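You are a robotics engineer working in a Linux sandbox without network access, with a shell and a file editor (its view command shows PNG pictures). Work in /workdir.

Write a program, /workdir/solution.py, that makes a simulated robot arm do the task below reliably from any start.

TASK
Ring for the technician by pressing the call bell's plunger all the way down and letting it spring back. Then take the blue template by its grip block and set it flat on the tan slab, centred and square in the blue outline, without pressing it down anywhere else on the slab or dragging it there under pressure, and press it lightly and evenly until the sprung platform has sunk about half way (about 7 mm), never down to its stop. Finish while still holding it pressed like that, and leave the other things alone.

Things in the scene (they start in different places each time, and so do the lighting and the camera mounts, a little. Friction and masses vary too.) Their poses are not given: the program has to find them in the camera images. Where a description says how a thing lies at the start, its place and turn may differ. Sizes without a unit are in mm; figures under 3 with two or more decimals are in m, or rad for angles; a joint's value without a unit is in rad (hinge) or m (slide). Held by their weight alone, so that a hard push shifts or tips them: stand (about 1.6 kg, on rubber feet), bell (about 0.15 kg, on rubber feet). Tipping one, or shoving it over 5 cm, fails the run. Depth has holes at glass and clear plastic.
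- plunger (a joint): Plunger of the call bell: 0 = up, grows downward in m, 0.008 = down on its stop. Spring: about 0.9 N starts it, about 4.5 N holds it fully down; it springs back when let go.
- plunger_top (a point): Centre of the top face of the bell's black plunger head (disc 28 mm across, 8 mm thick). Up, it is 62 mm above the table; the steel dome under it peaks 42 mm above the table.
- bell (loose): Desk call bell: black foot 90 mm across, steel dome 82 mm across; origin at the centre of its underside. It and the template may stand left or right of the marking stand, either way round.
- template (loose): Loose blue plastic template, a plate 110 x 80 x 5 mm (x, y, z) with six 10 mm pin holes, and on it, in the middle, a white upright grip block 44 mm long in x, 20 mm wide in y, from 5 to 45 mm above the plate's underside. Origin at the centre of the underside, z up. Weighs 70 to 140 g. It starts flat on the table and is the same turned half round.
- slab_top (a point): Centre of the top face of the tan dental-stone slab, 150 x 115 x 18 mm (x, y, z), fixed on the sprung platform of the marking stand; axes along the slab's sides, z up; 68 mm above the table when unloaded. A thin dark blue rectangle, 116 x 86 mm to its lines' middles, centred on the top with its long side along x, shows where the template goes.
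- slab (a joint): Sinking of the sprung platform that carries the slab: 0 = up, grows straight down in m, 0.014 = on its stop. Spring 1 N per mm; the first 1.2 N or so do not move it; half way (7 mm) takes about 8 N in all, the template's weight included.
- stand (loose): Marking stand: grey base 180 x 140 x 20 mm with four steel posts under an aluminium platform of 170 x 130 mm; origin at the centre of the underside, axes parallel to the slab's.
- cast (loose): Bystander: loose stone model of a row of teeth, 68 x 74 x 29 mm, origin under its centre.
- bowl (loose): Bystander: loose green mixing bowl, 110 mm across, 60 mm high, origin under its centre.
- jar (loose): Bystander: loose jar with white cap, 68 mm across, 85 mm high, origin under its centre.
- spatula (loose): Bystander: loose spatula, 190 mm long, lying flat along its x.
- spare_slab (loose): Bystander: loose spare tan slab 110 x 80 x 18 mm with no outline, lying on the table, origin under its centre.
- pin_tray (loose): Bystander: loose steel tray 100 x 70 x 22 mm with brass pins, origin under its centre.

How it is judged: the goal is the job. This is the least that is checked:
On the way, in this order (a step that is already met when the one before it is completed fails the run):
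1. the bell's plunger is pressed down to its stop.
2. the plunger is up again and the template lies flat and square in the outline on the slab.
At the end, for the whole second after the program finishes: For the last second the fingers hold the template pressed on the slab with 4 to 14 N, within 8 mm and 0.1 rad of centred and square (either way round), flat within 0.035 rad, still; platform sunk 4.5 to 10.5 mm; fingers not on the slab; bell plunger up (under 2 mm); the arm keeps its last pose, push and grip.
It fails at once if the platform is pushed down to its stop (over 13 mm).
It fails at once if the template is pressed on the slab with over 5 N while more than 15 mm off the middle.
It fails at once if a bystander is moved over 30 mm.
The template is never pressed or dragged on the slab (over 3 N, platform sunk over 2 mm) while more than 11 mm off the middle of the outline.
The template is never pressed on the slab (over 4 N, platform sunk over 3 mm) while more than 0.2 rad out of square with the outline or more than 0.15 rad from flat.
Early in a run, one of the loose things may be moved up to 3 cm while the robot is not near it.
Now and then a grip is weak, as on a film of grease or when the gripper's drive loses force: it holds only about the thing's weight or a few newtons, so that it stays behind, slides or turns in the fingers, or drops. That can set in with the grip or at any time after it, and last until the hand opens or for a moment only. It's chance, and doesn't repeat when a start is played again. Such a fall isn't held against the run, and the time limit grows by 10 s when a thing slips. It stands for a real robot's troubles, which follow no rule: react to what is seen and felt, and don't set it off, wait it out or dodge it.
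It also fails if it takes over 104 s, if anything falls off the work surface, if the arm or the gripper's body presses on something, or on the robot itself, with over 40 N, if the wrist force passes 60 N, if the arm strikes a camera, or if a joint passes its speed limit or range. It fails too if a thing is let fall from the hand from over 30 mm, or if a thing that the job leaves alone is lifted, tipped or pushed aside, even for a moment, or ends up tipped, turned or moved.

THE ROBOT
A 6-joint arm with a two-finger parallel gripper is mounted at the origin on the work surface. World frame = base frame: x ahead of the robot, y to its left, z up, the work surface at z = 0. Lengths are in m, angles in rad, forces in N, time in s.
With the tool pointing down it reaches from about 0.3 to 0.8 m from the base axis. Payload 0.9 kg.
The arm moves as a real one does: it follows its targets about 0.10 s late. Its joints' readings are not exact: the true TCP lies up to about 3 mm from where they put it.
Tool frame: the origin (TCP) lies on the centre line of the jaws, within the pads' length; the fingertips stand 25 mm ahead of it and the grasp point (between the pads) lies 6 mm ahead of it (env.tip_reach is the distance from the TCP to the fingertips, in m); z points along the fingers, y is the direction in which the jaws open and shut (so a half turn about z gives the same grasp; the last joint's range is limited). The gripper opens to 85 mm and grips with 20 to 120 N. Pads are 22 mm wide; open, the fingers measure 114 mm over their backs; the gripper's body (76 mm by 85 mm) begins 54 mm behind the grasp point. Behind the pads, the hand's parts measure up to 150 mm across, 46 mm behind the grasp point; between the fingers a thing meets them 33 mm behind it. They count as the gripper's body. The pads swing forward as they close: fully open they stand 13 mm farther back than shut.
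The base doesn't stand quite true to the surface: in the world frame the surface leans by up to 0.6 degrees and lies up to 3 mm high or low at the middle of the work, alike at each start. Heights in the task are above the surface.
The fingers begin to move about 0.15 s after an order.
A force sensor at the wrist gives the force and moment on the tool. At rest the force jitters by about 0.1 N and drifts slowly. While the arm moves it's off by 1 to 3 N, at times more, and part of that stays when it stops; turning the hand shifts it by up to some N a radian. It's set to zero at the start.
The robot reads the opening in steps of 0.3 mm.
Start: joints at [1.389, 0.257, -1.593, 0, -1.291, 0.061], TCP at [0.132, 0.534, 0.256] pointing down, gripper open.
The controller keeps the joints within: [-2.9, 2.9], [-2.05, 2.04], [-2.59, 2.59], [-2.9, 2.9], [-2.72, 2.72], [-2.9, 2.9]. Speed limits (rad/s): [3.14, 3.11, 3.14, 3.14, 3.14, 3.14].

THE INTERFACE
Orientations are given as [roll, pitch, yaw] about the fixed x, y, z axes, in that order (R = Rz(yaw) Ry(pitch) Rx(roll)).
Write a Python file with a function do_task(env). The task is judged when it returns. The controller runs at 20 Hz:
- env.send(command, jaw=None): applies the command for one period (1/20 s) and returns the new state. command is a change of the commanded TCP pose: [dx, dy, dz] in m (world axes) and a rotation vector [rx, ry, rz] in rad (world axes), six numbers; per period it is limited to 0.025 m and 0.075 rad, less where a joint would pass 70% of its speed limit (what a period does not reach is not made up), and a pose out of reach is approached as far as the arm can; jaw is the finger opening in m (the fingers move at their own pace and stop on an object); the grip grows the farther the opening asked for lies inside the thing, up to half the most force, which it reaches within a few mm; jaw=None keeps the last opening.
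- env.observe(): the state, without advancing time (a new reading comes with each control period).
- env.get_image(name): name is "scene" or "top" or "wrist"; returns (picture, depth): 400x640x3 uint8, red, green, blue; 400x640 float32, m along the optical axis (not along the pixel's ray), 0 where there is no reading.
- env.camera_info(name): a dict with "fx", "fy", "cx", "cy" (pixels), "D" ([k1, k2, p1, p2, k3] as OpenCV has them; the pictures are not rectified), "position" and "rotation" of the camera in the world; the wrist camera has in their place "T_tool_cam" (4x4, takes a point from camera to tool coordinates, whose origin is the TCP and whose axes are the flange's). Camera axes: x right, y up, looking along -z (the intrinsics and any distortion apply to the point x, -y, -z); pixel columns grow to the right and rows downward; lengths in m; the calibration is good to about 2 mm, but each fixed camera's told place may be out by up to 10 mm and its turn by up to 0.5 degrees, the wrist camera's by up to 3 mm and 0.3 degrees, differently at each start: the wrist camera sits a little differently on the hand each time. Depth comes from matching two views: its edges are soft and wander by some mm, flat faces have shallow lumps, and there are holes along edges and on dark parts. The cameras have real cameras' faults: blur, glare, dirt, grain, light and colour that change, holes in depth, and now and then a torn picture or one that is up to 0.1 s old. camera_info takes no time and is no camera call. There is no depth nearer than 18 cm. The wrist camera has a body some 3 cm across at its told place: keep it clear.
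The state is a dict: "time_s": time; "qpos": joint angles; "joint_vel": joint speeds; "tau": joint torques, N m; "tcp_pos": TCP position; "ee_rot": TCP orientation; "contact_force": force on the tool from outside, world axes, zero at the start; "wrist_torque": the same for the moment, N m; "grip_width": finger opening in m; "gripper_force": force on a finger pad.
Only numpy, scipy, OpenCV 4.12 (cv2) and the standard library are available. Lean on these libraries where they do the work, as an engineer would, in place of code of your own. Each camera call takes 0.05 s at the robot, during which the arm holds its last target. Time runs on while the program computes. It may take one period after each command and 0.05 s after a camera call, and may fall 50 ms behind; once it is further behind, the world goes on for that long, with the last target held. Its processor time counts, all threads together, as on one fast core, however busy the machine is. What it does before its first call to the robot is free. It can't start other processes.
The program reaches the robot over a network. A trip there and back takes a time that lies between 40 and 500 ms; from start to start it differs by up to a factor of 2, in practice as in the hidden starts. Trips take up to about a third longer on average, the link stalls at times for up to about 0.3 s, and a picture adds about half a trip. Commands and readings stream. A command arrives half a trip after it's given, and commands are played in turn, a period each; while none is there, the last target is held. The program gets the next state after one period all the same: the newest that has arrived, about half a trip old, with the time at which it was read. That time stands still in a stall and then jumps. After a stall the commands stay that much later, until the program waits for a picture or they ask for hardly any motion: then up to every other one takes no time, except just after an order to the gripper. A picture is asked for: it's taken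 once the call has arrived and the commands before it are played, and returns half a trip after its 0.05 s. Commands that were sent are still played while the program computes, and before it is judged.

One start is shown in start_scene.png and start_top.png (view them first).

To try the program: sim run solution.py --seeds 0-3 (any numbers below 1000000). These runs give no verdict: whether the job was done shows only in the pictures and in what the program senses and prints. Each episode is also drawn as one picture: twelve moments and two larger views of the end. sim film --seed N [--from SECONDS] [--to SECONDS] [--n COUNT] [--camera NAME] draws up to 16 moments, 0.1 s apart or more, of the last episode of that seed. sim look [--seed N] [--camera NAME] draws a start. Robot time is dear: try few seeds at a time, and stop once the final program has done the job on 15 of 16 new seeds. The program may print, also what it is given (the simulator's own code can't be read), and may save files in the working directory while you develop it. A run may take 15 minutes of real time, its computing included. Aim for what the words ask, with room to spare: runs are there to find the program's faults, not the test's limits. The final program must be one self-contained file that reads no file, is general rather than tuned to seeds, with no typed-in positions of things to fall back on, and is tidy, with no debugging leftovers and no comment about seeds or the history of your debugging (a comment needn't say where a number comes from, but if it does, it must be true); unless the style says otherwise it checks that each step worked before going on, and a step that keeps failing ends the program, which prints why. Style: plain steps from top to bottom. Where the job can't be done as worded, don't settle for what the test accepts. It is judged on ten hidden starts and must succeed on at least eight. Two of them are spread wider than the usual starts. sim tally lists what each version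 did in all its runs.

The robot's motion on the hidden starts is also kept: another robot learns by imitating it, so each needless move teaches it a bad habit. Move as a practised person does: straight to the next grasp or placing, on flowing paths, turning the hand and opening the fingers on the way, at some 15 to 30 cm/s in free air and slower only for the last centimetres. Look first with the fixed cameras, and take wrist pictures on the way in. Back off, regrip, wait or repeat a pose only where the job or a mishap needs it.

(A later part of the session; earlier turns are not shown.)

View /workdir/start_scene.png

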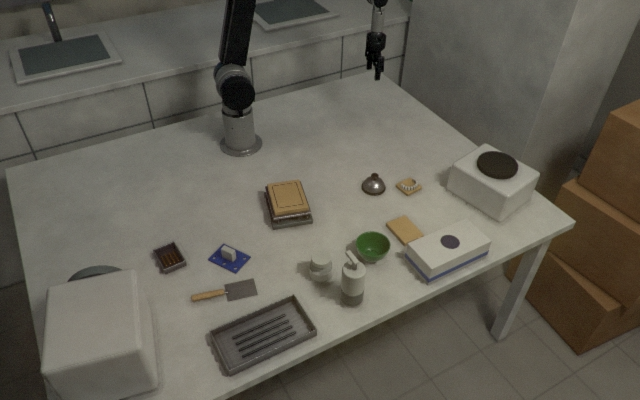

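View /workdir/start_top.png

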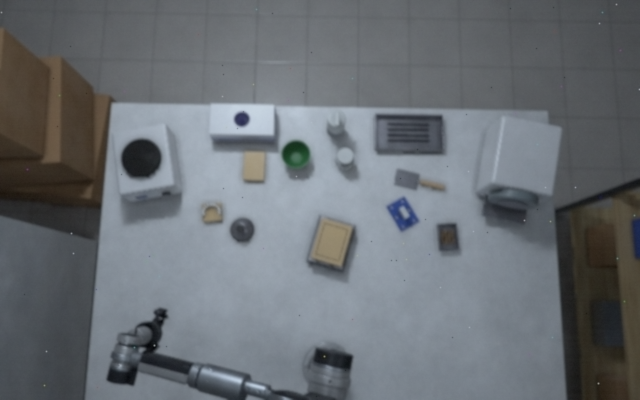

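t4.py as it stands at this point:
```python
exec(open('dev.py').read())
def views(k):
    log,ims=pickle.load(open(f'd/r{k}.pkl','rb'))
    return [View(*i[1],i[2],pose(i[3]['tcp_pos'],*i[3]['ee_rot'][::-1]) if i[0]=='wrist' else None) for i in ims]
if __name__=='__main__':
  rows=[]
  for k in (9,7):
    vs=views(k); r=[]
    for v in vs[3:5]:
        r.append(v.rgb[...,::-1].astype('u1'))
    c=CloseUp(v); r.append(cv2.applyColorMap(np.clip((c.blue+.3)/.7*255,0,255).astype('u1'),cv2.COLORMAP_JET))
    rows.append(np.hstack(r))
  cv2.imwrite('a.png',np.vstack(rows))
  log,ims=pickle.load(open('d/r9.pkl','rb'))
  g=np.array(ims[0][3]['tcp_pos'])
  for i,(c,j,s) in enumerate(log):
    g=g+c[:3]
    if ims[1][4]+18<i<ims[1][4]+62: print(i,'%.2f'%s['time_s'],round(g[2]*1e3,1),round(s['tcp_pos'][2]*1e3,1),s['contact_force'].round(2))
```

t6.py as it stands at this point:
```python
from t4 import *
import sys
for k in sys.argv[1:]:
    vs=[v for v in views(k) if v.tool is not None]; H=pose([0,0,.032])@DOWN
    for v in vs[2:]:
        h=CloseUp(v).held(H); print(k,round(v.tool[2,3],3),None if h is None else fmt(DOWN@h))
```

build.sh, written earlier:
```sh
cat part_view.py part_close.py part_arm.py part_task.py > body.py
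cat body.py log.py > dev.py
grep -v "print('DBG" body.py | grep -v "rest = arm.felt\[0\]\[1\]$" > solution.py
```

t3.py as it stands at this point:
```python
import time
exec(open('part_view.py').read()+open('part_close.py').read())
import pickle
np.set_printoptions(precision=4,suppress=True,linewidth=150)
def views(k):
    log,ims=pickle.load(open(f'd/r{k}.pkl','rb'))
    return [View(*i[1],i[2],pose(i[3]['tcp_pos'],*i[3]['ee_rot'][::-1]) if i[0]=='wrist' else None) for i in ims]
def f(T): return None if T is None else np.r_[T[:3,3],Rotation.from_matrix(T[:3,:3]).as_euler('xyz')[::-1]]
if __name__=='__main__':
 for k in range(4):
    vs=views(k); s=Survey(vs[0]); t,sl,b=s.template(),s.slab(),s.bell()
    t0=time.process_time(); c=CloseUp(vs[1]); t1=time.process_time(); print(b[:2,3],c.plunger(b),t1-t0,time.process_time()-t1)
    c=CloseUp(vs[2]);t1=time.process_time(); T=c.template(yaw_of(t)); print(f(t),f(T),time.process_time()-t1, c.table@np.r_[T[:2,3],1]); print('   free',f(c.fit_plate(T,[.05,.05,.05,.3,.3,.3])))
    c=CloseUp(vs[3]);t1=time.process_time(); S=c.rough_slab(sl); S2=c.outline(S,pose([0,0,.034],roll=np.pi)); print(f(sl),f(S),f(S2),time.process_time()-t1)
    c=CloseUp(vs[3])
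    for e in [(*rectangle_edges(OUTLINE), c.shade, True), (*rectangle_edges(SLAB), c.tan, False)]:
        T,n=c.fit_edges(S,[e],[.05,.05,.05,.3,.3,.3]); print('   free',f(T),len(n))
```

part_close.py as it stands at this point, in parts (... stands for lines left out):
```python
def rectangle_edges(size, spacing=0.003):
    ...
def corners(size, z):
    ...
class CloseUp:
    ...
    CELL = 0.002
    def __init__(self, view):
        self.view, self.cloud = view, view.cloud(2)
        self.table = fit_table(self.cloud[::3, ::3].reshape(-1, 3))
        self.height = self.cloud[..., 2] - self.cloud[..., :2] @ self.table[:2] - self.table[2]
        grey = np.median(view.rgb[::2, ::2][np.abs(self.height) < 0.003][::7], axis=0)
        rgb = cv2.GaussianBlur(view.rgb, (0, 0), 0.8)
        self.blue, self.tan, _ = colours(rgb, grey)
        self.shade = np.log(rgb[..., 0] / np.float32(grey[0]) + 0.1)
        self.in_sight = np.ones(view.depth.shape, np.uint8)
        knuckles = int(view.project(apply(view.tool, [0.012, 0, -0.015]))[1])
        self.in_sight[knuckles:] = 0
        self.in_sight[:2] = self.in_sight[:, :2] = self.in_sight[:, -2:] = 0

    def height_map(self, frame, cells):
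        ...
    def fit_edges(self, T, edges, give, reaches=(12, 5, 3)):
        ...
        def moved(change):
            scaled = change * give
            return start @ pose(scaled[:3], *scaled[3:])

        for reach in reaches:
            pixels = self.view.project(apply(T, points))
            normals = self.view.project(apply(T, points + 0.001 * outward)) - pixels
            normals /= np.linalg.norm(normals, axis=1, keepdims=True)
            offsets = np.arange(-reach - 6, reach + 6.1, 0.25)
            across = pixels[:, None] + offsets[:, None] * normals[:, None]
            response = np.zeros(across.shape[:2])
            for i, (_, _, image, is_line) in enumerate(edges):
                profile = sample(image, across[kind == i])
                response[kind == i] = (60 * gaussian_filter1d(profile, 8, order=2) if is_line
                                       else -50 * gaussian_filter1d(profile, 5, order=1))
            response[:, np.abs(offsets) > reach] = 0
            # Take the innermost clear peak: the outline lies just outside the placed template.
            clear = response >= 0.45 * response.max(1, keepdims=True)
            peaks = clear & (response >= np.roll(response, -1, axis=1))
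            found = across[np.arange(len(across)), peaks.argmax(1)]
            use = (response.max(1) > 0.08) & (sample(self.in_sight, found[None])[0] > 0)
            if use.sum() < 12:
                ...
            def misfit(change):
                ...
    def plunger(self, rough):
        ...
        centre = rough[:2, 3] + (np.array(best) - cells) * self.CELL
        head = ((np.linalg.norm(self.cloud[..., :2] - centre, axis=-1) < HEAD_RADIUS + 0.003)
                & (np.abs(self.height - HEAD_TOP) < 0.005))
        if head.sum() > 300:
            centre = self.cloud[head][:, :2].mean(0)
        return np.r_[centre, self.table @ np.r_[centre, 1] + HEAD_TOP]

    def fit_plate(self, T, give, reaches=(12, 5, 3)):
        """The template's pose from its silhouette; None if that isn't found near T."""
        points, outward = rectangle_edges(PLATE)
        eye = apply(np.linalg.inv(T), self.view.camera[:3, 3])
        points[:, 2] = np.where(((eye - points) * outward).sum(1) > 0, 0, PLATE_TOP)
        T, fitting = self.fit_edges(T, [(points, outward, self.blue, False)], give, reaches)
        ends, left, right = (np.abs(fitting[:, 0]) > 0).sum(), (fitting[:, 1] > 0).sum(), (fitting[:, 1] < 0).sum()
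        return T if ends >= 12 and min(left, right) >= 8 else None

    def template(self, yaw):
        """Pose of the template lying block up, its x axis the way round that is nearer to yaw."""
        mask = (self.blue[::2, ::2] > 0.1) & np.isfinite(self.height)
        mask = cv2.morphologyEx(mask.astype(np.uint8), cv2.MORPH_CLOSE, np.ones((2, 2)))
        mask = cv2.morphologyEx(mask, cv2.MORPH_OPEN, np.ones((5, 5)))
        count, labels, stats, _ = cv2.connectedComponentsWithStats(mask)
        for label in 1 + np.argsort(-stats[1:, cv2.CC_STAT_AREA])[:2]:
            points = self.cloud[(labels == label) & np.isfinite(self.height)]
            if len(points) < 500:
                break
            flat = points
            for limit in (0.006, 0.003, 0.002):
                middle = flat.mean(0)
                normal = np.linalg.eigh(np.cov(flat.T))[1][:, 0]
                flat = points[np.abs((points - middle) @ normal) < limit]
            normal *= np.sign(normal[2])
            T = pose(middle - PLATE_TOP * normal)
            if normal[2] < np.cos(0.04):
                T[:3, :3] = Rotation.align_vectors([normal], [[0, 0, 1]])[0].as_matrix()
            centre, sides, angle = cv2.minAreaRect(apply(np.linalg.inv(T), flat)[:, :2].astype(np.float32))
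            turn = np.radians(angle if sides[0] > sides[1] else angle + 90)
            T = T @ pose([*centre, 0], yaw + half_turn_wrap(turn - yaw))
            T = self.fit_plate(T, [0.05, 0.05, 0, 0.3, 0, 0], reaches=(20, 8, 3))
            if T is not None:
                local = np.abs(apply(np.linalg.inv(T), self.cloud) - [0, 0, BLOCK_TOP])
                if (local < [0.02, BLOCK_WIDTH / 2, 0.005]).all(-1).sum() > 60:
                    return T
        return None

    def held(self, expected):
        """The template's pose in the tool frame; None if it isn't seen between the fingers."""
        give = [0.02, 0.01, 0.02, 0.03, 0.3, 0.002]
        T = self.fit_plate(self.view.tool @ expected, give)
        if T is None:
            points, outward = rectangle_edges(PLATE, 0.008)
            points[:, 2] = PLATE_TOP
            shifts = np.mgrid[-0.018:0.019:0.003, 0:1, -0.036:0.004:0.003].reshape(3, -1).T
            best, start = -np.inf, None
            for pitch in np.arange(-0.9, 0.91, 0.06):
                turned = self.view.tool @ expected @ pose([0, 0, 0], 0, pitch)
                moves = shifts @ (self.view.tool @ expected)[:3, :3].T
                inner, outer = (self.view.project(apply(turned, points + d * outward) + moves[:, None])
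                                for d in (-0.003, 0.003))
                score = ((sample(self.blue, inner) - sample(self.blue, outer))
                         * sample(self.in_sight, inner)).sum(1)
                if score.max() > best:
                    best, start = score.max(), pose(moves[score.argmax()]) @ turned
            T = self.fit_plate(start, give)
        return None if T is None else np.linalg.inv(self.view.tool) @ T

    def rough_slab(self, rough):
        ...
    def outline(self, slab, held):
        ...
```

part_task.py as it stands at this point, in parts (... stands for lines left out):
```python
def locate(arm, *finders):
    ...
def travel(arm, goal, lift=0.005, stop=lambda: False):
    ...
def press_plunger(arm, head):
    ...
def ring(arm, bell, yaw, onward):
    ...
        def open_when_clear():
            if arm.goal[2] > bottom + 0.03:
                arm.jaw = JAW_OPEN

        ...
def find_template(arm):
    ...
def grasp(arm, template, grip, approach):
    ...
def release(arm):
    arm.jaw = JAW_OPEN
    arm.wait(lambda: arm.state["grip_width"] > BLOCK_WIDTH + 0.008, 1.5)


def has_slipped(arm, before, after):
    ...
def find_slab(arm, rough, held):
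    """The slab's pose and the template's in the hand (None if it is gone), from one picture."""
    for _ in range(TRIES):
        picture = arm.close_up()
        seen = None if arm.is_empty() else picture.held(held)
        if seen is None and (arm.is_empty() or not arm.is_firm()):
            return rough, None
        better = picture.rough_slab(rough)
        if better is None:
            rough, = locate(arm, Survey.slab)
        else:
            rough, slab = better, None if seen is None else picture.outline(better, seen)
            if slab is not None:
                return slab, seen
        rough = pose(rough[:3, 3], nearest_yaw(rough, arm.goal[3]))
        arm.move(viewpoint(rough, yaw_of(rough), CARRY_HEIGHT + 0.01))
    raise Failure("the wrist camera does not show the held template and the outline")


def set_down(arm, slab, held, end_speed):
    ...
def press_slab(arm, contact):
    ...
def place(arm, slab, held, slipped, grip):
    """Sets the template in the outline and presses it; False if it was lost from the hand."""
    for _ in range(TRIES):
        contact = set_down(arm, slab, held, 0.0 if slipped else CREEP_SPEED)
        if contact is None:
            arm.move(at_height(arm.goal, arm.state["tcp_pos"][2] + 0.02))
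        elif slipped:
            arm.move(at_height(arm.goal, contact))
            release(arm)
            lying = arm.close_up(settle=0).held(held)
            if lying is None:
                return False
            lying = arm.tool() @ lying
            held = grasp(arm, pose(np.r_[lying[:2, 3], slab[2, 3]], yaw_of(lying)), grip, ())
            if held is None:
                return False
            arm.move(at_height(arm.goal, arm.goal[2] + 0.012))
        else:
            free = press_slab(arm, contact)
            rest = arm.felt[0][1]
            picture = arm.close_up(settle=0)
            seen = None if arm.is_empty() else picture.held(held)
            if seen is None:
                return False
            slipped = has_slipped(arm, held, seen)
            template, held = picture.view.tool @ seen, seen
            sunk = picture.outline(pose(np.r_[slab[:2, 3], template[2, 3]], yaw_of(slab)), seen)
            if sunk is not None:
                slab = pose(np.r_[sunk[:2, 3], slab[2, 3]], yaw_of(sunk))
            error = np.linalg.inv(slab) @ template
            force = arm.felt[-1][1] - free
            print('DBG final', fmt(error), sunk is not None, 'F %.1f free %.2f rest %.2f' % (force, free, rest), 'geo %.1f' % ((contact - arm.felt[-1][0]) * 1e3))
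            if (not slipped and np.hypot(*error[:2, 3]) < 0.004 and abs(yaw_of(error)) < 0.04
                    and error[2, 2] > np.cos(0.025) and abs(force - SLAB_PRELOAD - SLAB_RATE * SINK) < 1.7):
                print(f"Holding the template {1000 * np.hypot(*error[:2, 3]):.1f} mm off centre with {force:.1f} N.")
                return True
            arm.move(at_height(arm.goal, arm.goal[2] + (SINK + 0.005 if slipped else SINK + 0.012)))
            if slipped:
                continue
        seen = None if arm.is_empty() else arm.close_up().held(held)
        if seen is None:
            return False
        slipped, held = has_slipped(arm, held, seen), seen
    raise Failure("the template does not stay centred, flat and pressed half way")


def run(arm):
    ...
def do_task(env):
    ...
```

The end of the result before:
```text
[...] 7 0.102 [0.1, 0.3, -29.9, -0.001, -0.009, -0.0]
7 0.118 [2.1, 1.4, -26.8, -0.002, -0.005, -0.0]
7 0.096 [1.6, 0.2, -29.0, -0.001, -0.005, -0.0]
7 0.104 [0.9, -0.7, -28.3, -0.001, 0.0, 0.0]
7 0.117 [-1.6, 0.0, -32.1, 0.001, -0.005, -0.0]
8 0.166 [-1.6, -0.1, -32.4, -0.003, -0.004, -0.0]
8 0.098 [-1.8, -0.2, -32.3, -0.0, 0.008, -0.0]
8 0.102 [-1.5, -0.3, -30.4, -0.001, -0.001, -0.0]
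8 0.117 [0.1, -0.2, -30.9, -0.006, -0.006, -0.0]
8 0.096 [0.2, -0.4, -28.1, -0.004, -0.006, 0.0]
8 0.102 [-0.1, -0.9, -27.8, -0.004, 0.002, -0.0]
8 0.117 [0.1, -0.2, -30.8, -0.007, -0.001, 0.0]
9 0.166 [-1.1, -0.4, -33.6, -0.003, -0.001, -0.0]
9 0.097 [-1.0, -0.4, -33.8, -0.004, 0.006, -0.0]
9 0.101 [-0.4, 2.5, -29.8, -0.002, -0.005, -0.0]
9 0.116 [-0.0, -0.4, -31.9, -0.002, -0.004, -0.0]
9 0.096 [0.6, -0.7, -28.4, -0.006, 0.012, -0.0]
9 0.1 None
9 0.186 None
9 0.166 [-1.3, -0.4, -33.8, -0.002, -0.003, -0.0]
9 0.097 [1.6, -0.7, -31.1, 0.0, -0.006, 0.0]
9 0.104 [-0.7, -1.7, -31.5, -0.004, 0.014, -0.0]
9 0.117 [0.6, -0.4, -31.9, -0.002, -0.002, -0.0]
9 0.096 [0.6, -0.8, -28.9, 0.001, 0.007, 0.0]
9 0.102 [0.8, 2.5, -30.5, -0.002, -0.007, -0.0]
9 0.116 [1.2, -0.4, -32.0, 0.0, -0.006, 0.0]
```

```bash
cd /workdir; cat > t7.py <<'E'
from t4 import *
import sys
vs=[v for v in views(9) if v.tool is not None][2:]; H=pose([0,0,.032])@DOWN
out=[]
for i in (4,5,8,11):
    v=vs[i]; c=CloseUp(v); h=c.held(H)
    im=v.rgb[...,::-1].astype('u1').copy(); b=cv2.applyColorMap(np.clip((c.blue+.3)/.7*255,0,255).astype('u1'),cv2.COLORMAP_JET)
    ims=[cv2.resize(x[110:330,260:520],None,fx=2.5,fy=2.5,interpolation=cv2.INTER_CUBIC) for x in (im,b)]
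    if h is not None:
        p,o=rectangle_edges(PLATE); p[:,2]=.005
        for q in v.project(apply(v.tool@h,p)):
            for x in ims: cv2.circle(x,tuple(int(round(a)) for a in (q-[260,110]+.5)*2.5-.5),1,(255,255,255),-1)
    out.append(np.vstack(ims))
cv2.imwrite('a.png',np.hstack(out[:3]))
E
python3 t7.py
```

View /workdir/a.png

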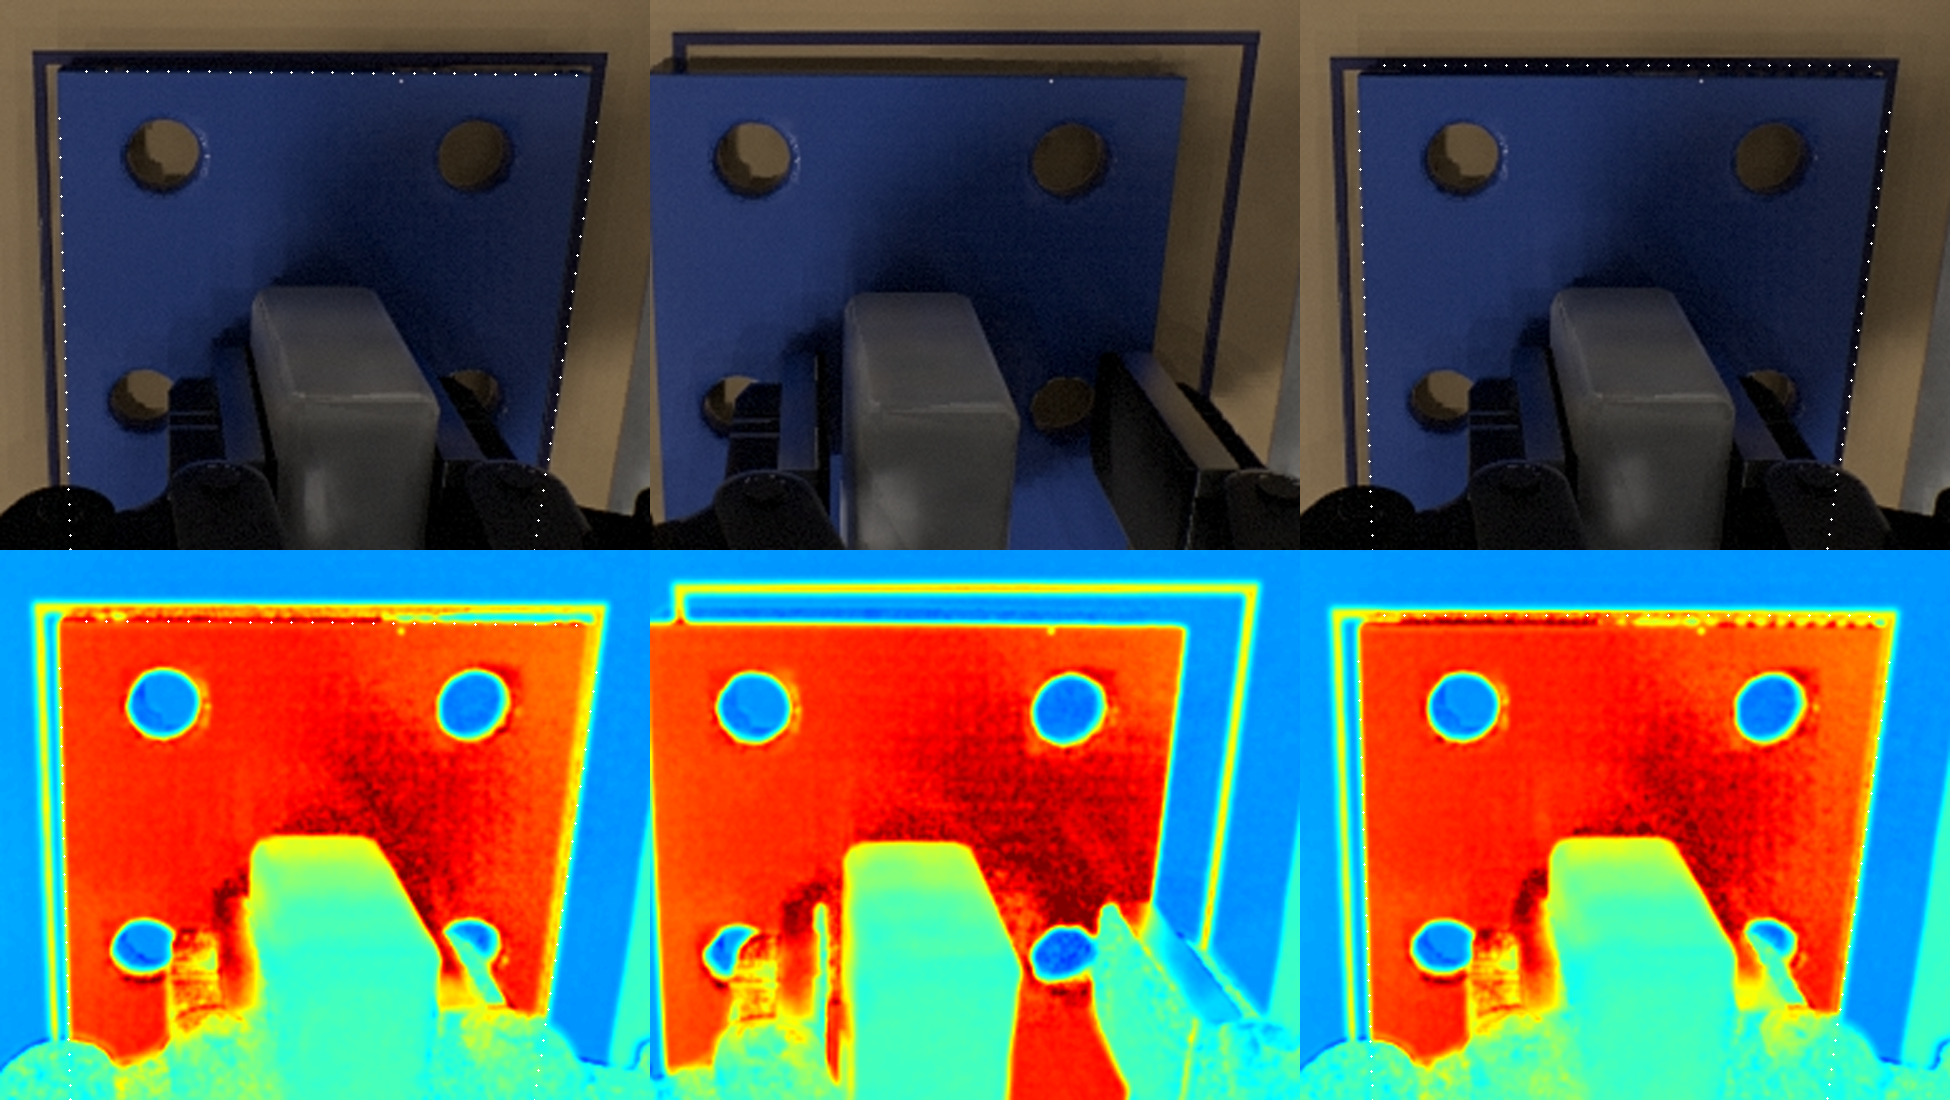

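```bash
cd /workdir; python3 - <<'E'
s=open('part_close.py').read()
s=s.replace('''        self.blue, self.tan, _ = colours(rgb, grey)
''','''        blue, self.tan, green = colours(rgb, grey)
        # The plate has more green than red in it, which tells it from the outline's purplish blue.
        self.blue = np.minimum(blue, 2.5 * (green - self.tan / 2) / 1.5 + 0 * blue)
''')
s=s.replace("2.5 * (green - self.tan / 2) / 1.5 + 0 * blue","2.5 * (green - self.tan / 2)")
s=s.replace("T = self.fit_plate(self.view.tool @ expected, give)","T = self.fit_plate(self.view.tool @ expected, give, reaches=(16, 6, 3))")
open('part_close.py','w').write(s)
s=open('part_task.py').read()
s=s.replace("arm.move(at_height(arm.goal, contact))","arm.move(at_height(arm.goal, contact + 0.001))")
s=s.replace('''    arm.jaw = JAW_OPEN
    arm.wait(lambda: arm.state["grip_width"] > BLOCK_WIDTH + 0.008, 1.5)''','''    arm.jaw = BLOCK_WIDTH + 0.012
    arm.wait(lambda: arm.state["grip_width"] > BLOCK_WIDTH + 0.008, 1.5)''')
open('part_task.py','w').write(s)
E
sh build.sh; python3 t6.py 4 5 6 7 8 9; python3 t7.py;  OMP_NUM_THREADS=1 python3 t3.py | grep -v free
```

View /workdir/a.png

```text
4 0.171 [-1.5, -0.5, -35.1, 0.001, 0.004, -0.0]
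4 0.103 [-1.3, -0.5, -34.9, 0.0, 0.002, -0.0]
5 0.171 [0.3, 2.3, -35.0, -0.001, -0.007, -0.0]
5 0.102 [0.4, 2.4, -34.3, 0.001, -0.001, -0.0]
6 0.166 [-2.2, 0.3, -34.5, 0.006, 0.005, -0.0]
6 0.098 [-2.1, 0.3, -34.4, 0.005, -0.0, 0.0]
7 0.166 [-0.4, 0.2, -31.7, 0.001, 0.005, -0.0]
7 0.098 [0.0, 0.2, -31.5, 0.001, -0.006, -0.0]
7 0.102 [0.1, 0.2, -29.0, 0.0, -0.008, -0.0]
7 0.118 [1.9, 0.9, -27.8, -0.002, -0.006, -0.0]
7 0.096 [1.5, 0.2, -29.1, -0.002, -0.004, -0.0]
7 0.104 [0.7, -0.7, -29.3, -0.001, 0.003, -0.0]
7 0.117 [-1.6, 0.2, -31.7, 0.002, -0.008, -0.0]
8 0.166 [-1.6, -0.2, -32.7, -0.003, -0.016, 0.0]
8 0.098 [-1.8, -0.3, -31.5, -0.001, 0.012, -0.0]
8 0.102 [-1.4, -0.4, -29.6, -0.001, 0.001, -0.0]
8 0.117 [-0.0, -0.2, -30.8, -0.006, -0.007, -0.0]
8 0.096 [-0.1, -0.4, -29.0, -0.003, 0.011, 0.0]
8 0.102 [-0.2, -0.8, -28.4, -0.004, 0.005, -0.0]
8 0.117 [-0.0, -0.2, -30.8, -0.006, -0.006, 0.0]
9 0.166 [-1.2, -0.5, -33.9, -0.003, -0.006, 0.0]
9 0.097 [-0.8, -0.5, -32.8, -0.003, 0.016, -0.0]
9 0.101 [-0.6, 2.4, -29.9, -0.003, -0.001, -0.0]
9 0.116 [-0.2, -0.4, -31.8, -0.002, 0.0, -0.0]
9 0.096 [0.2, -0.4, -30.9, -0.008, 0.014, -0.0]
9 0.1 None
9 0.186 None
9 0.166 [-1.3, -0.5, -34.2, -0.002, -0.01, -0.0]
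9 0.097 [-0.5, -0.5, -32.2, -0.003, 0.003, -0.0]
9 0.104 [-0.8, -1.7, -32.1, -0.005, 0.008, -0.0]
9 0.117 [0.6, -0.4, -32.0, -0.002, -0.003, -0.0]
9 0.096 [0.5, -0.6, -30.9, -0.002, 0.002, -0.0]
9 0.102 [0.7, 2.5, -30.6, -0.002, -0.006, -0.0]
9 0.116 [1.0, -0.5, -31.8, -0.0, 0.001, 0.0]
[0.524 0.248] [0.5257 0.2559 0.0669] 0.01814297399999998 0.01885901499999998
[ 0.5163 -0.1499  0.      0.3948  0.      0.    ] [ 0.5342 -0.1396  0.0058  0.3928  0.      0.    ] 0.023640137999999977 0.005976612128227927
[0.4974 0.0224 0.068  0.2235 0.     0.    ] [0.4951 0.0239 0.0737 0.2235 0.     0.    ] [0.4945 0.0231 0.0737 0.218  0.     0.    ] 0.06383603900000001
[ 0.484 -0.236] [ 0.4913 -0.2459  0.0659] 0.014953042000000027 0.017396862999999985
[0.5764 0.2052 0.     0.4636 0.     0.    ] [0.5777 0.2022 0.0027 0.4334 0.     0.    ] 0.019832235000000087 0.003005120727556505
[ 0.5634  0.015   0.068  -0.2783  0.      0.    ] [ 0.5535  0.0241  0.0712 -0.3183  0.      0.    ] [ 0.5524  0.025   0.0712 -0.2907  0.      0.    ] 0.060905786999999934
[0.608 0.328] [0.6029 0.3275 0.0672] 0.01387183099999989 0.016783113000000016
[ 0.435  -0.231   0.      0.7854  0.      0.    ] [ 0.4144 -0.2158  0.0066  0.7397  0.      0.    ] 0.018830273999999925 0.006726292072597573
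[0.499  0.0926 0.068  0.19   0.     0.    ] [0.4895 0.0887 0.0742 0.23   0.     0.    ] [0.4895 0.0884 0.0742 0.2096 0.     0.    ] 0.055596291999999936
[0.564 0.272] [0.5871 0.2755 0.0644] 0.014488980999999956 0.0167244230000001
[ 0.4392 -0.3264  0.     -1.1071  0.      0.    ] [ 0.4577 -0.3451  0.0046 -1.1557  0.      0.    ] 0.022640127000000065 0.004760366593592772
[ 0.5044  0.1014  0.068  -0.4424  0.      0.    ] [ 0.5124  0.0998  0.0713 -0.4024  0.      0.    ] [ 0.5137  0.0984  0.0713 -0.3873  0.      0.    ] 0.05888037600000007
```

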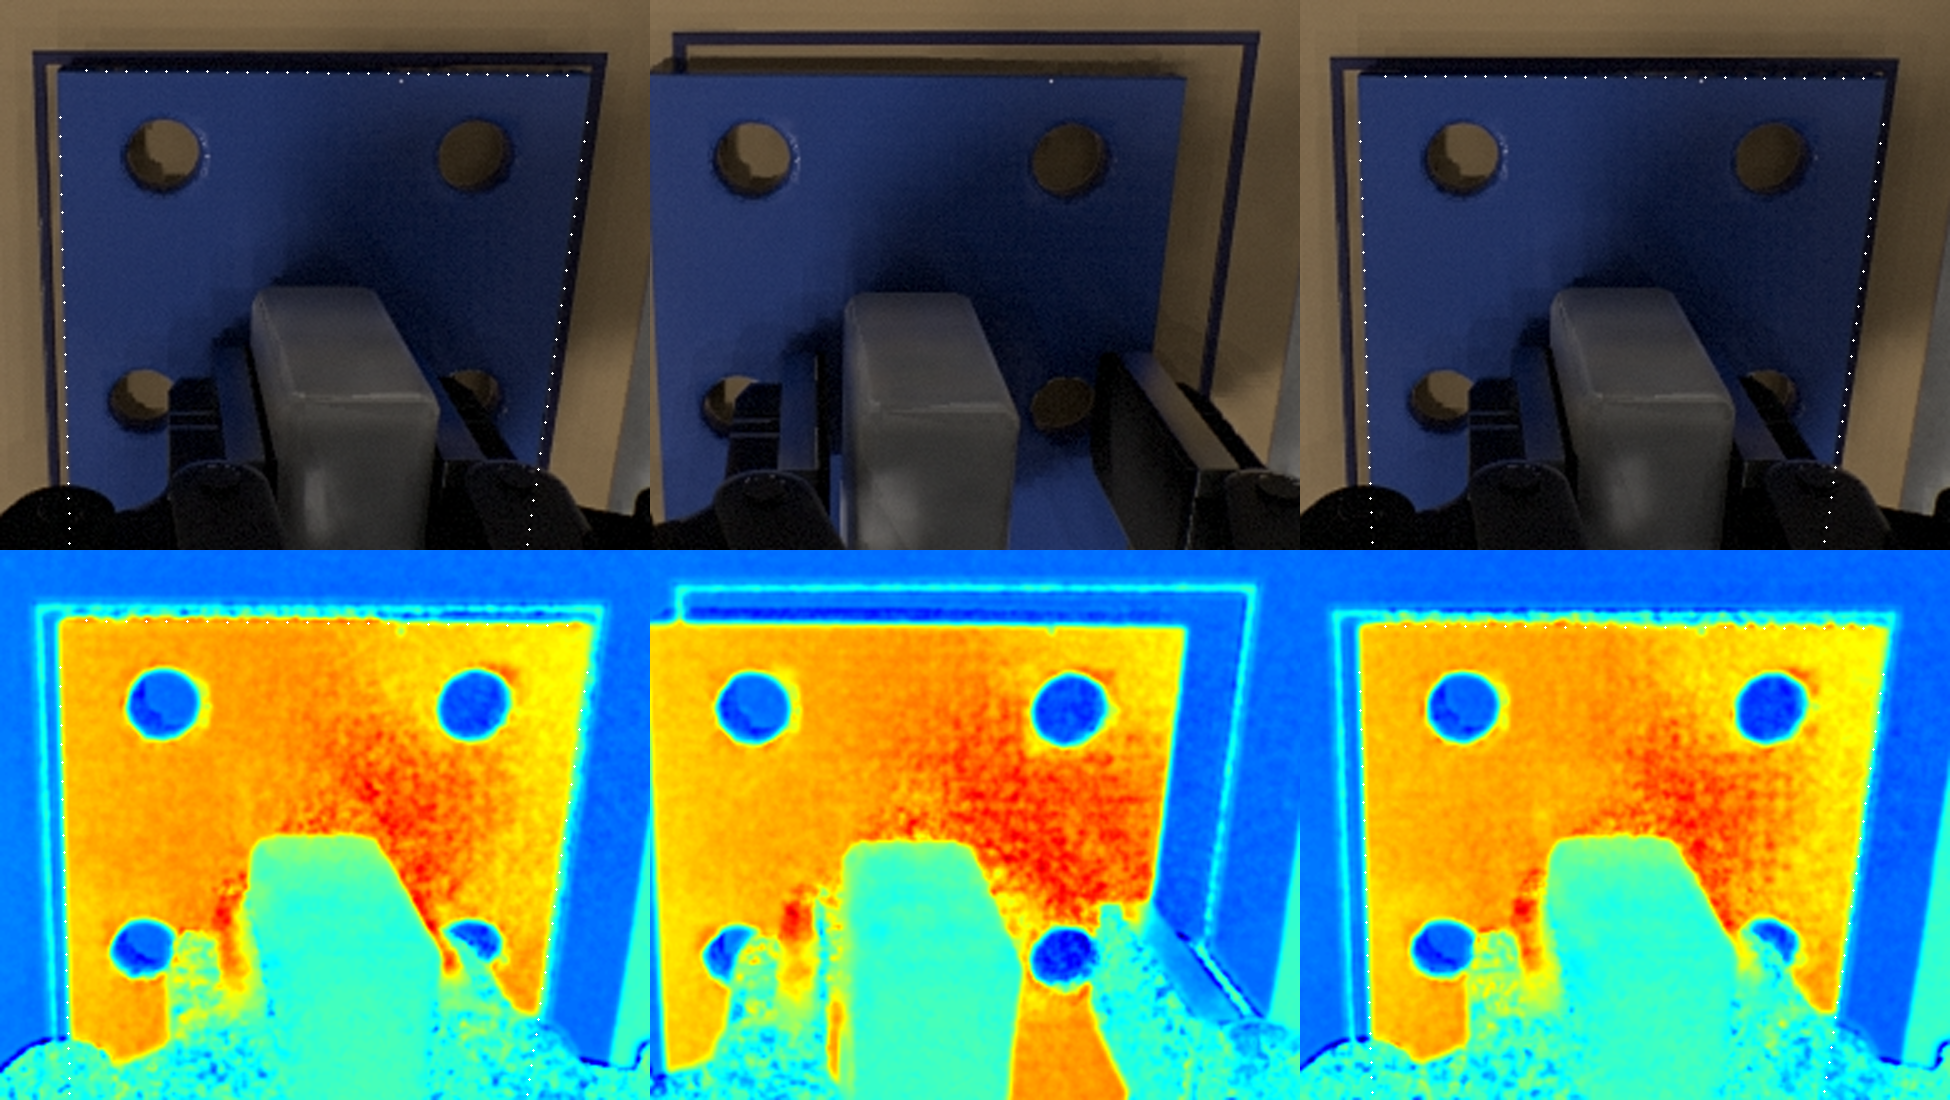

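```bash
cd /workdir; python3 - <<'E'
s=open('part_close.py').read()
a=s.index("        blue, self.tan, green"); b=s.index("        self.in_sight = np.ones")
s=s[:a]+'''        self.blue, self.tan, _ = colours(rgb, grey)
        red, green, blue = cv2.split(rgb / grey.astype(np.float32))
        self.plate = (blue + green) / 2 - red    # high on the plate, low on the purplish outline
        self.shade = np.log(red + 0.1)
'''+s[b:]
s=s.replace("outward, self.blue, False","outward, self.plate, False")
open('part_close.py','w').write(s)
E
sh build.sh; python3 t6.py 4 5 6 7 8 9;  OMP_NUM_THREADS=1 python3 t3.py | grep -A1 " 0.      0.      0.\|  0.     .*0.      0.    \] \[.*\] 0.0.* 0.00"
```

```text
4 0.171 [-1.1, -0.5, -34.6, 0.003, -0.004, 0.0]
4 0.103 [-1.3, -0.6, -35.3, 0.002, -0.001, 0.0]
5 0.171 [0.4, 2.4, -34.1, -0.0, 0.002, 0.0]
5 0.102 [0.3, 2.3, -34.6, 0.001, -0.003, 0.0]
6 0.166 [-1.8, 0.4, -34.0, 0.004, 0.004, 0.0]
6 0.098 [-2.2, 0.3, -35.0, 0.003, 0.002, 0.0]
7 0.166 [-0.1, 0.4, -31.1, 0.0, 0.003, 0.0]
7 0.098 [-0.3, 0.3, -31.8, -0.001, -0.0, -0.0]
7 0.102 [0.1, 0.3, -29.3, -0.0, -0.005, 0.0]
7 0.118 [2.2, 1.6, -26.4, -0.002, 0.001, 0.0]
7 0.096 [1.6, 0.3, -28.8, -0.001, 0.002, -0.0]
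7 0.104 [0.7, -0.7, -27.2, 0.001, 0.058, -0.0]
7 0.117 [-1.5, 0.1, -31.9, 0.003, -0.0, -0.0]
8 0.166 [-1.5, -0.1, -31.4, -0.003, 0.015, -0.0]
8 0.098 [-1.9, -0.1, -32.1, -0.001, 0.009, -0.0]
8 0.102 [-1.6, -0.3, -30.3, -0.001, 0.003, -0.0]
8 0.117 [-0.2, -0.2, -30.7, -0.006, 0.002, -0.0]
8 0.096 [-0.3, -0.2, -30.0, -0.003, 0.014, -0.0]
8 0.102 [-0.4, -0.8, -26.9, -0.004, 0.056, -0.0]
8 0.117 [-0.2, -0.1, -30.5, -0.007, 0.007, 0.0]
9 0.166 [-1.0, -0.4, -32.7, -0.004, 0.005, -0.0]
9 0.097 [-1.2, -0.4, -33.4, -0.002, 0.006, -0.0]
9 0.101 [-0.7, 2.4, -29.4, -0.001, 0.003, -0.0]
9 0.116 [-0.2, -0.3, -31.7, -0.002, -0.003, 0.0]
9 0.096 [-0.4, -0.4, -31.7, -0.003, 0.005, -0.0]
9 0.1 None
9 0.186 None
9 0.166 [-1.2, -0.4, -32.9, -0.002, 0.004, -0.0]
9 0.097 [-1.1, -0.6, -30.5, 0.001, 0.04, -0.0]
9 0.104 [-0.9, -1.7, -31.2, -0.003, 0.02, 0.0]
9 0.117 [0.4, -0.4, -31.8, -0.002, -0.002, -0.0]
9 0.096 [0.2, -0.4, -31.7, -0.001, -0.004, 0.0]
9 0.102 [0.6, 2.5, -30.2, -0.002, -0.002, 0.0]
9 0.116 [0.9, -0.4, -31.7, -0.0, -0.003, 0.0]
[ 0.5163 -0.1499  0.      0.3948  0.      0.    ] [ 0.5341 -0.1396  0.0058  0.3921  0.      0.    ] 0.02198763699999995 0.0059765224887916085
   free [ 0.534  -0.1397  0.0056  0.3924 -0.0019 -0.001 ]
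--
[ 0.435  -0.231   0.      0.7854  0.      0.    ] [ 0.4144 -0.2157  0.0065  0.7404  0.      0.    ] 0.023637837999999967 0.006726267912457097
   free [ 0.4143 -0.2158  0.0059  0.7405 -0.0068 -0.0024]
--
[ 0.4392 -0.3264  0.     -1.1071  0.      0.    ] [ 0.4576 -0.3451  0.0046 -1.1553  0.      0.    ] 0.02088462599999996 0.004760444807190034
   free [ 0.4576 -0.3451  0.0049 -1.1555 -0.0009 -0.0082]
```

```bash
cd /workdir; python3 - <<'E'
s=open('part_close.py').read()
a=s.index("            response[:, np.abs(offsets) > reach] = 0"); b=s.index("            if use.sum() < 12")
s=s[:a]+'''            is_peak = (response >= np.roll(response, 1, 1)) & (response >= np.roll(response, -1, 1))
            response *= is_peak & (np.abs(offsets) <= reach)
            # Take the innermost clear peak: the outline lies just outside the placed template.
            clear = response > np.maximum(0.3 * response.max(1, keepdims=True), 0.05)
            found = across[np.arange(len(across)), clear.argmax(1)]
            use = clear.any(1) & (sample(self.in_sight, found[None])[0] > 0)
'''+s[b:]
open('part_close.py','w').write(s)
E
sh build.sh; python3 t6.py 4 5 6 7 8 9;  OMP_NUM_THREADS=1 python3 t3.py | grep -v free
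```

```text
4 0.171 [-1.1, -0.5, -34.6, 0.003, -0.004, 0.0]
4 0.103 [-1.3, -0.6, -35.3, 0.002, -0.001, 0.0]
5 0.171 [0.4, 2.4, -34.1, -0.0, 0.002, 0.0]
5 0.102 [0.3, 2.3, -34.6, 0.001, -0.003, 0.0]
6 0.166 [-1.8, 0.4, -34.0, 0.004, 0.004, 0.0]
6 0.098 [-2.2, 0.3, -35.0, 0.003, 0.002, 0.0]
7 0.166 [-0.1, 0.4, -31.1, 0.0, 0.003, 0.0]
7 0.098 [-0.3, 0.3, -31.8, -0.001, -0.0, -0.0]
7 0.102 [0.1, 0.3, -29.3, 0.0, -0.004, -0.0]
7 0.118 [2.2, 1.6, -26.4, -0.002, 0.001, 0.0]
7 0.096 [1.6, 0.3, -28.8, -0.001, 0.002, -0.0]
7 0.104 [0.7, -0.7, -27.2, 0.001, 0.058, -0.0]
7 0.117 [-1.5, 0.1, -31.9, 0.003, -0.0, -0.0]
8 0.166 [-1.5, -0.1, -31.4, -0.003, 0.015, -0.0]
8 0.098 [-1.9, -0.1, -32.1, -0.001, 0.009, -0.0]
8 0.102 [-1.6, -0.3, -30.3, -0.001, 0.003, -0.0]
8 0.117 [-0.2, -0.2, -30.7, -0.006, 0.002, -0.0]
8 0.096 [-0.3, -0.2, -30.0, -0.003, 0.014, -0.0]
8 0.102 [-0.4, -0.8, -26.9, -0.003, 0.055, -0.0]
8 0.117 [-0.2, -0.1, -30.5, -0.007, 0.007, 0.0]
9 0.166 [-1.0, -0.4, -32.7, -0.004, 0.005, -0.0]
9 0.097 [-1.2, -0.4, -33.4, -0.002, 0.007, -0.0]
9 0.101 [-0.7, 2.5, -29.4, -0.002, 0.003, -0.0]
9 0.116 [-0.2, -0.3, -31.7, -0.002, -0.003, 0.0]
9 0.096 [-0.4, -0.4, -31.7, -0.003, 0.005, -0.0]
9 0.1 None
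9 0.186 None
9 0.166 [-1.2, -0.4, -32.9, -0.002, 0.004, -0.0]
9 0.097 [-1.1, -0.6, -30.6, 0.001, 0.039, -0.0]
9 0.104 [-0.9, -1.7, -31.1, -0.003, 0.024, 0.0]
9 0.117 [0.4, -0.4, -31.8, -0.002, -0.002, -0.0]
9 0.096 [0.2, -0.4, -31.8, -0.001, -0.004, 0.0]
9 0.102 [0.6, 2.5, -30.0, -0.002, 0.004, -0.0]
9 0.116 [0.9, -0.4, -31.7, -0.0, -0.003, 0.0]
[0.524 0.248] [0.5257 0.2559 0.0669] 0.020149225999999965 0.01723953300000003
[ 0.5163 -0.1499  0.      0.3948  0.      0.    ] [ 0.5341 -0.1396  0.0058  0.3921  0.      0.    ] 0.022423937999999977 0.0059765224887916085
[0.4974 0.0224 0.068  0.2235 0.     0.    ] [0.4951 0.0239 0.0737 0.2235 0.     0.    ] [0.4945 0.0231 0.0737 0.218  0.     0.    ] 0.05546460200000003
[ 0.484 -0.236] [ 0.4913 -0.2459  0.0659] 0.018866565000000057 0.017215003000000006
[0.5764 0.2052 0.     0.4636 0.     0.    ] [0.5773 0.2022 0.0027 0.4328 0.     0.    ] 0.02198021699999997 0.003005571269607601
[ 0.5634  0.015   0.068  -0.2783  0.      0.    ] [ 0.5535  0.0241  0.0712 -0.3183  0.      0.    ] [ 0.5524  0.025   0.0712 -0.2907  0.      0.    ] 0.06488175099999993
[0.608 0.328] [0.6029 0.3275 0.0672] 0.016369752000000126 0.01821068399999981
[ 0.435  -0.231   0.      0.7854  0.      0.    ] [ 0.4144 -0.2157  0.0065  0.7404  0.      0.    ] 0.02222979700000005 0.006726267912457097
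[0.499  0.0926 0.068  0.19   0.     0.    ] [0.4895 0.0887 0.0742 0.23   0.     0.    ] [0.4895 0.0884 0.0742 0.2099 0.     0.    ] 0.05913099499999985
[0.564 0.272] [0.5871 0.2755 0.0644] 0.01704020500000003 0.018474533999999876
[ 0.4392 -0.3264  0.     -1.1071  0.      0.    ] [ 0.4576 -0.3451  0.0046 -1.1553  0.      0.    ] 0.021801927000000054 0.004760444807190034
[ 0.5044  0.1014  0.068  -0.4424  0.      0.    ] [ 0.5124  0.0998  0.0713 -0.4024  0.      0.    ] [ 0.5137  0.0984  0.0713 -0.3873  0.      0.    ] 0.06944189399999989
```

```bash
cd /workdir; python3 - <<'E'
s=open('part_close.py').read()
s=s.replace('''        self.plate = (blue + green) / 2 - red    # high on the plate, low on the purplish outline
''','''        self.plate = (blue + green) / 2 - red
        # In this mix the tan stone and its purplish outline both vanish, and the plate stands out.
        self.plate_on_slab = 2 * (green - 0.83 * red)
''')
s=s.replace("def fit_plate(self, T, give, reaches=(12, 5, 3)):","def fit_plate(self, T, image, give, reaches):").replace("outward, self.plate, False","outward, image, False")
s=s.replace("self.fit_plate(T, [0.05, 0.05, 0, 0.3, 0, 0], reaches=(20, 8, 3))","self.fit_plate(T, self.plate, [0.05, 0.05, 0, 0.3, 0, 0], (20, 8, 3))")
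s=s.replace("def held(self, expected):","def held(self, expected, on_slab=False):")
s=s.replace("        T = self.fit_plate(self.view.tool @ expected, give, reaches=(16, 6, 3))","        image = self.plate_on_slab if on_slab else self.plate\n        T = self.fit_plate(self.view.tool @ expected, image, give, (12, 5, 3))")
s=s.replace("self.fit_plate(start, give)","self.fit_plate(start, image, give, (12, 5, 3))")
s=s.replace("0.003, 0:1, -0.036","0.003, -0.005:0.006:0.005, -0.036")
s=s.replace("# Take the innermost clear peak: the outline lies just outside the placed template.","# Take the innermost clear peak: other edges may lie just outside the model's.")
open('part_close.py','w').write(s)
s=open('part_task.py').read()
s=s.replace("arm.close_up(settle=0).held(held)","arm.close_up(settle=0).held(held, on_slab=True)").replace('''else picture.held(held)
            if seen is None:
                return False''','''else picture.held(held, on_slab=True)
            if seen is None:
                return False''')
open('part_task.py','w').write(s)
E
sh build.sh; sed -i 's/held(H)/held(H,v.tool[2,3]<.11)/' t6.py; python3 t6.py 4 5 6 7 8 9; sed -i 's/c.held(H)/c.held(H,True)/; s/(c.blue+.3)/(c.plate_on_slab+.2)/' t7.py; python3 t7.py
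```

View /workdir/a.png

```text
4 0.171 [-1.1, -0.5, -34.5, 0.003, -0.004, 0.0]
4 0.103 [-1.3, -0.4, -34.3, 0.002, -0.0, 0.0]
5 0.171 [0.4, 2.4, -34.1, -0.0, 0.001, 0.0]
5 0.102 [0.3, 2.5, -33.8, -0.0, -0.004, 0.0]
6 0.166 [-1.8, 0.4, -34.0, 0.004, 0.005, 0.0]
6 0.098 [-2.3, 0.3, -33.9, 0.005, 0.003, 0.0]
7 0.166 [-0.1, 0.3, -31.1, 0.0, 0.004, 0.0]
7 0.098 [-0.2, 0.3, -31.2, 0.002, 0.001, -0.0]
7 0.102 [-0.1, 0.3, -28.6, -0.0, -0.001, -0.0]
7 0.118 [2.1, 1.6, -26.5, -0.003, 0.001, -0.0]
7 0.096 [1.3, 0.3, -29.5, -0.001, -0.003, -0.0]
7 0.104 [0.4, -0.6, -30.1, -0.0, 0.003, 0.0]
7 0.117 [-1.5, 0.1, -31.9, 0.003, -0.0, -0.0]
8 0.166 [-1.5, -0.1, -31.4, -0.003, 0.015, -0.0]
8 0.098 [-2.0, -0.2, -31.9, -0.001, 0.005, -0.0]
8 0.102 [-1.8, -0.3, -30.2, -0.002, 0.002, -0.0]
8 0.117 [-0.2, -0.2, -30.7, -0.006, 0.002, -0.0]
8 0.096 [-0.5, -0.2, -30.3, -0.005, 0.004, -0.0]
8 0.102 [-0.6, -0.7, -29.2, -0.005, 0.006, 0.0]
8 0.117 [-0.2, -0.1, -30.5, -0.007, 0.007, 0.0]
9 0.166 [-1.0, -0.4, -32.7, -0.004, 0.005, -0.0]
9 0.097 [-1.1, -0.5, -32.8, -0.003, 0.011, -0.0]
9 0.101 [-0.9, 2.3, -29.9, -0.002, 0.005, -0.0]
9 0.116 [-0.2, -0.3, -31.7, -0.002, -0.004, 0.0]
9 0.096 [-0.4, -0.4, -31.4, -0.004, 0.006, -0.0]
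9 0.1 [-8.2, -9.5, -75.9, -0.006, 0.006, 0.0]
9 0.186 [19.3, 5.2, -85.9, 0.006, -0.006, 0.0]
9 0.166 [-1.2, -0.4, -32.9, -0.002, 0.004, -0.0]
9 0.097 [-1.2, -0.5, -33.0, -0.001, -0.001, 0.0]
9 0.104 [-1.1, -1.6, -32.5, -0.005, 0.012, 0.0]
9 0.117 [0.4, -0.4, -31.8, -0.002, -0.002, -0.0]
9 0.096 [0.2, -0.5, -31.4, -0.001, 0.006, -0.0]
9 0.102 [0.4, 2.4, -30.7, -0.003, -0.004, 0.0]
9 0.116 [0.9, -0.4, -31.7, -0.0, -0.003, 0.0]
```

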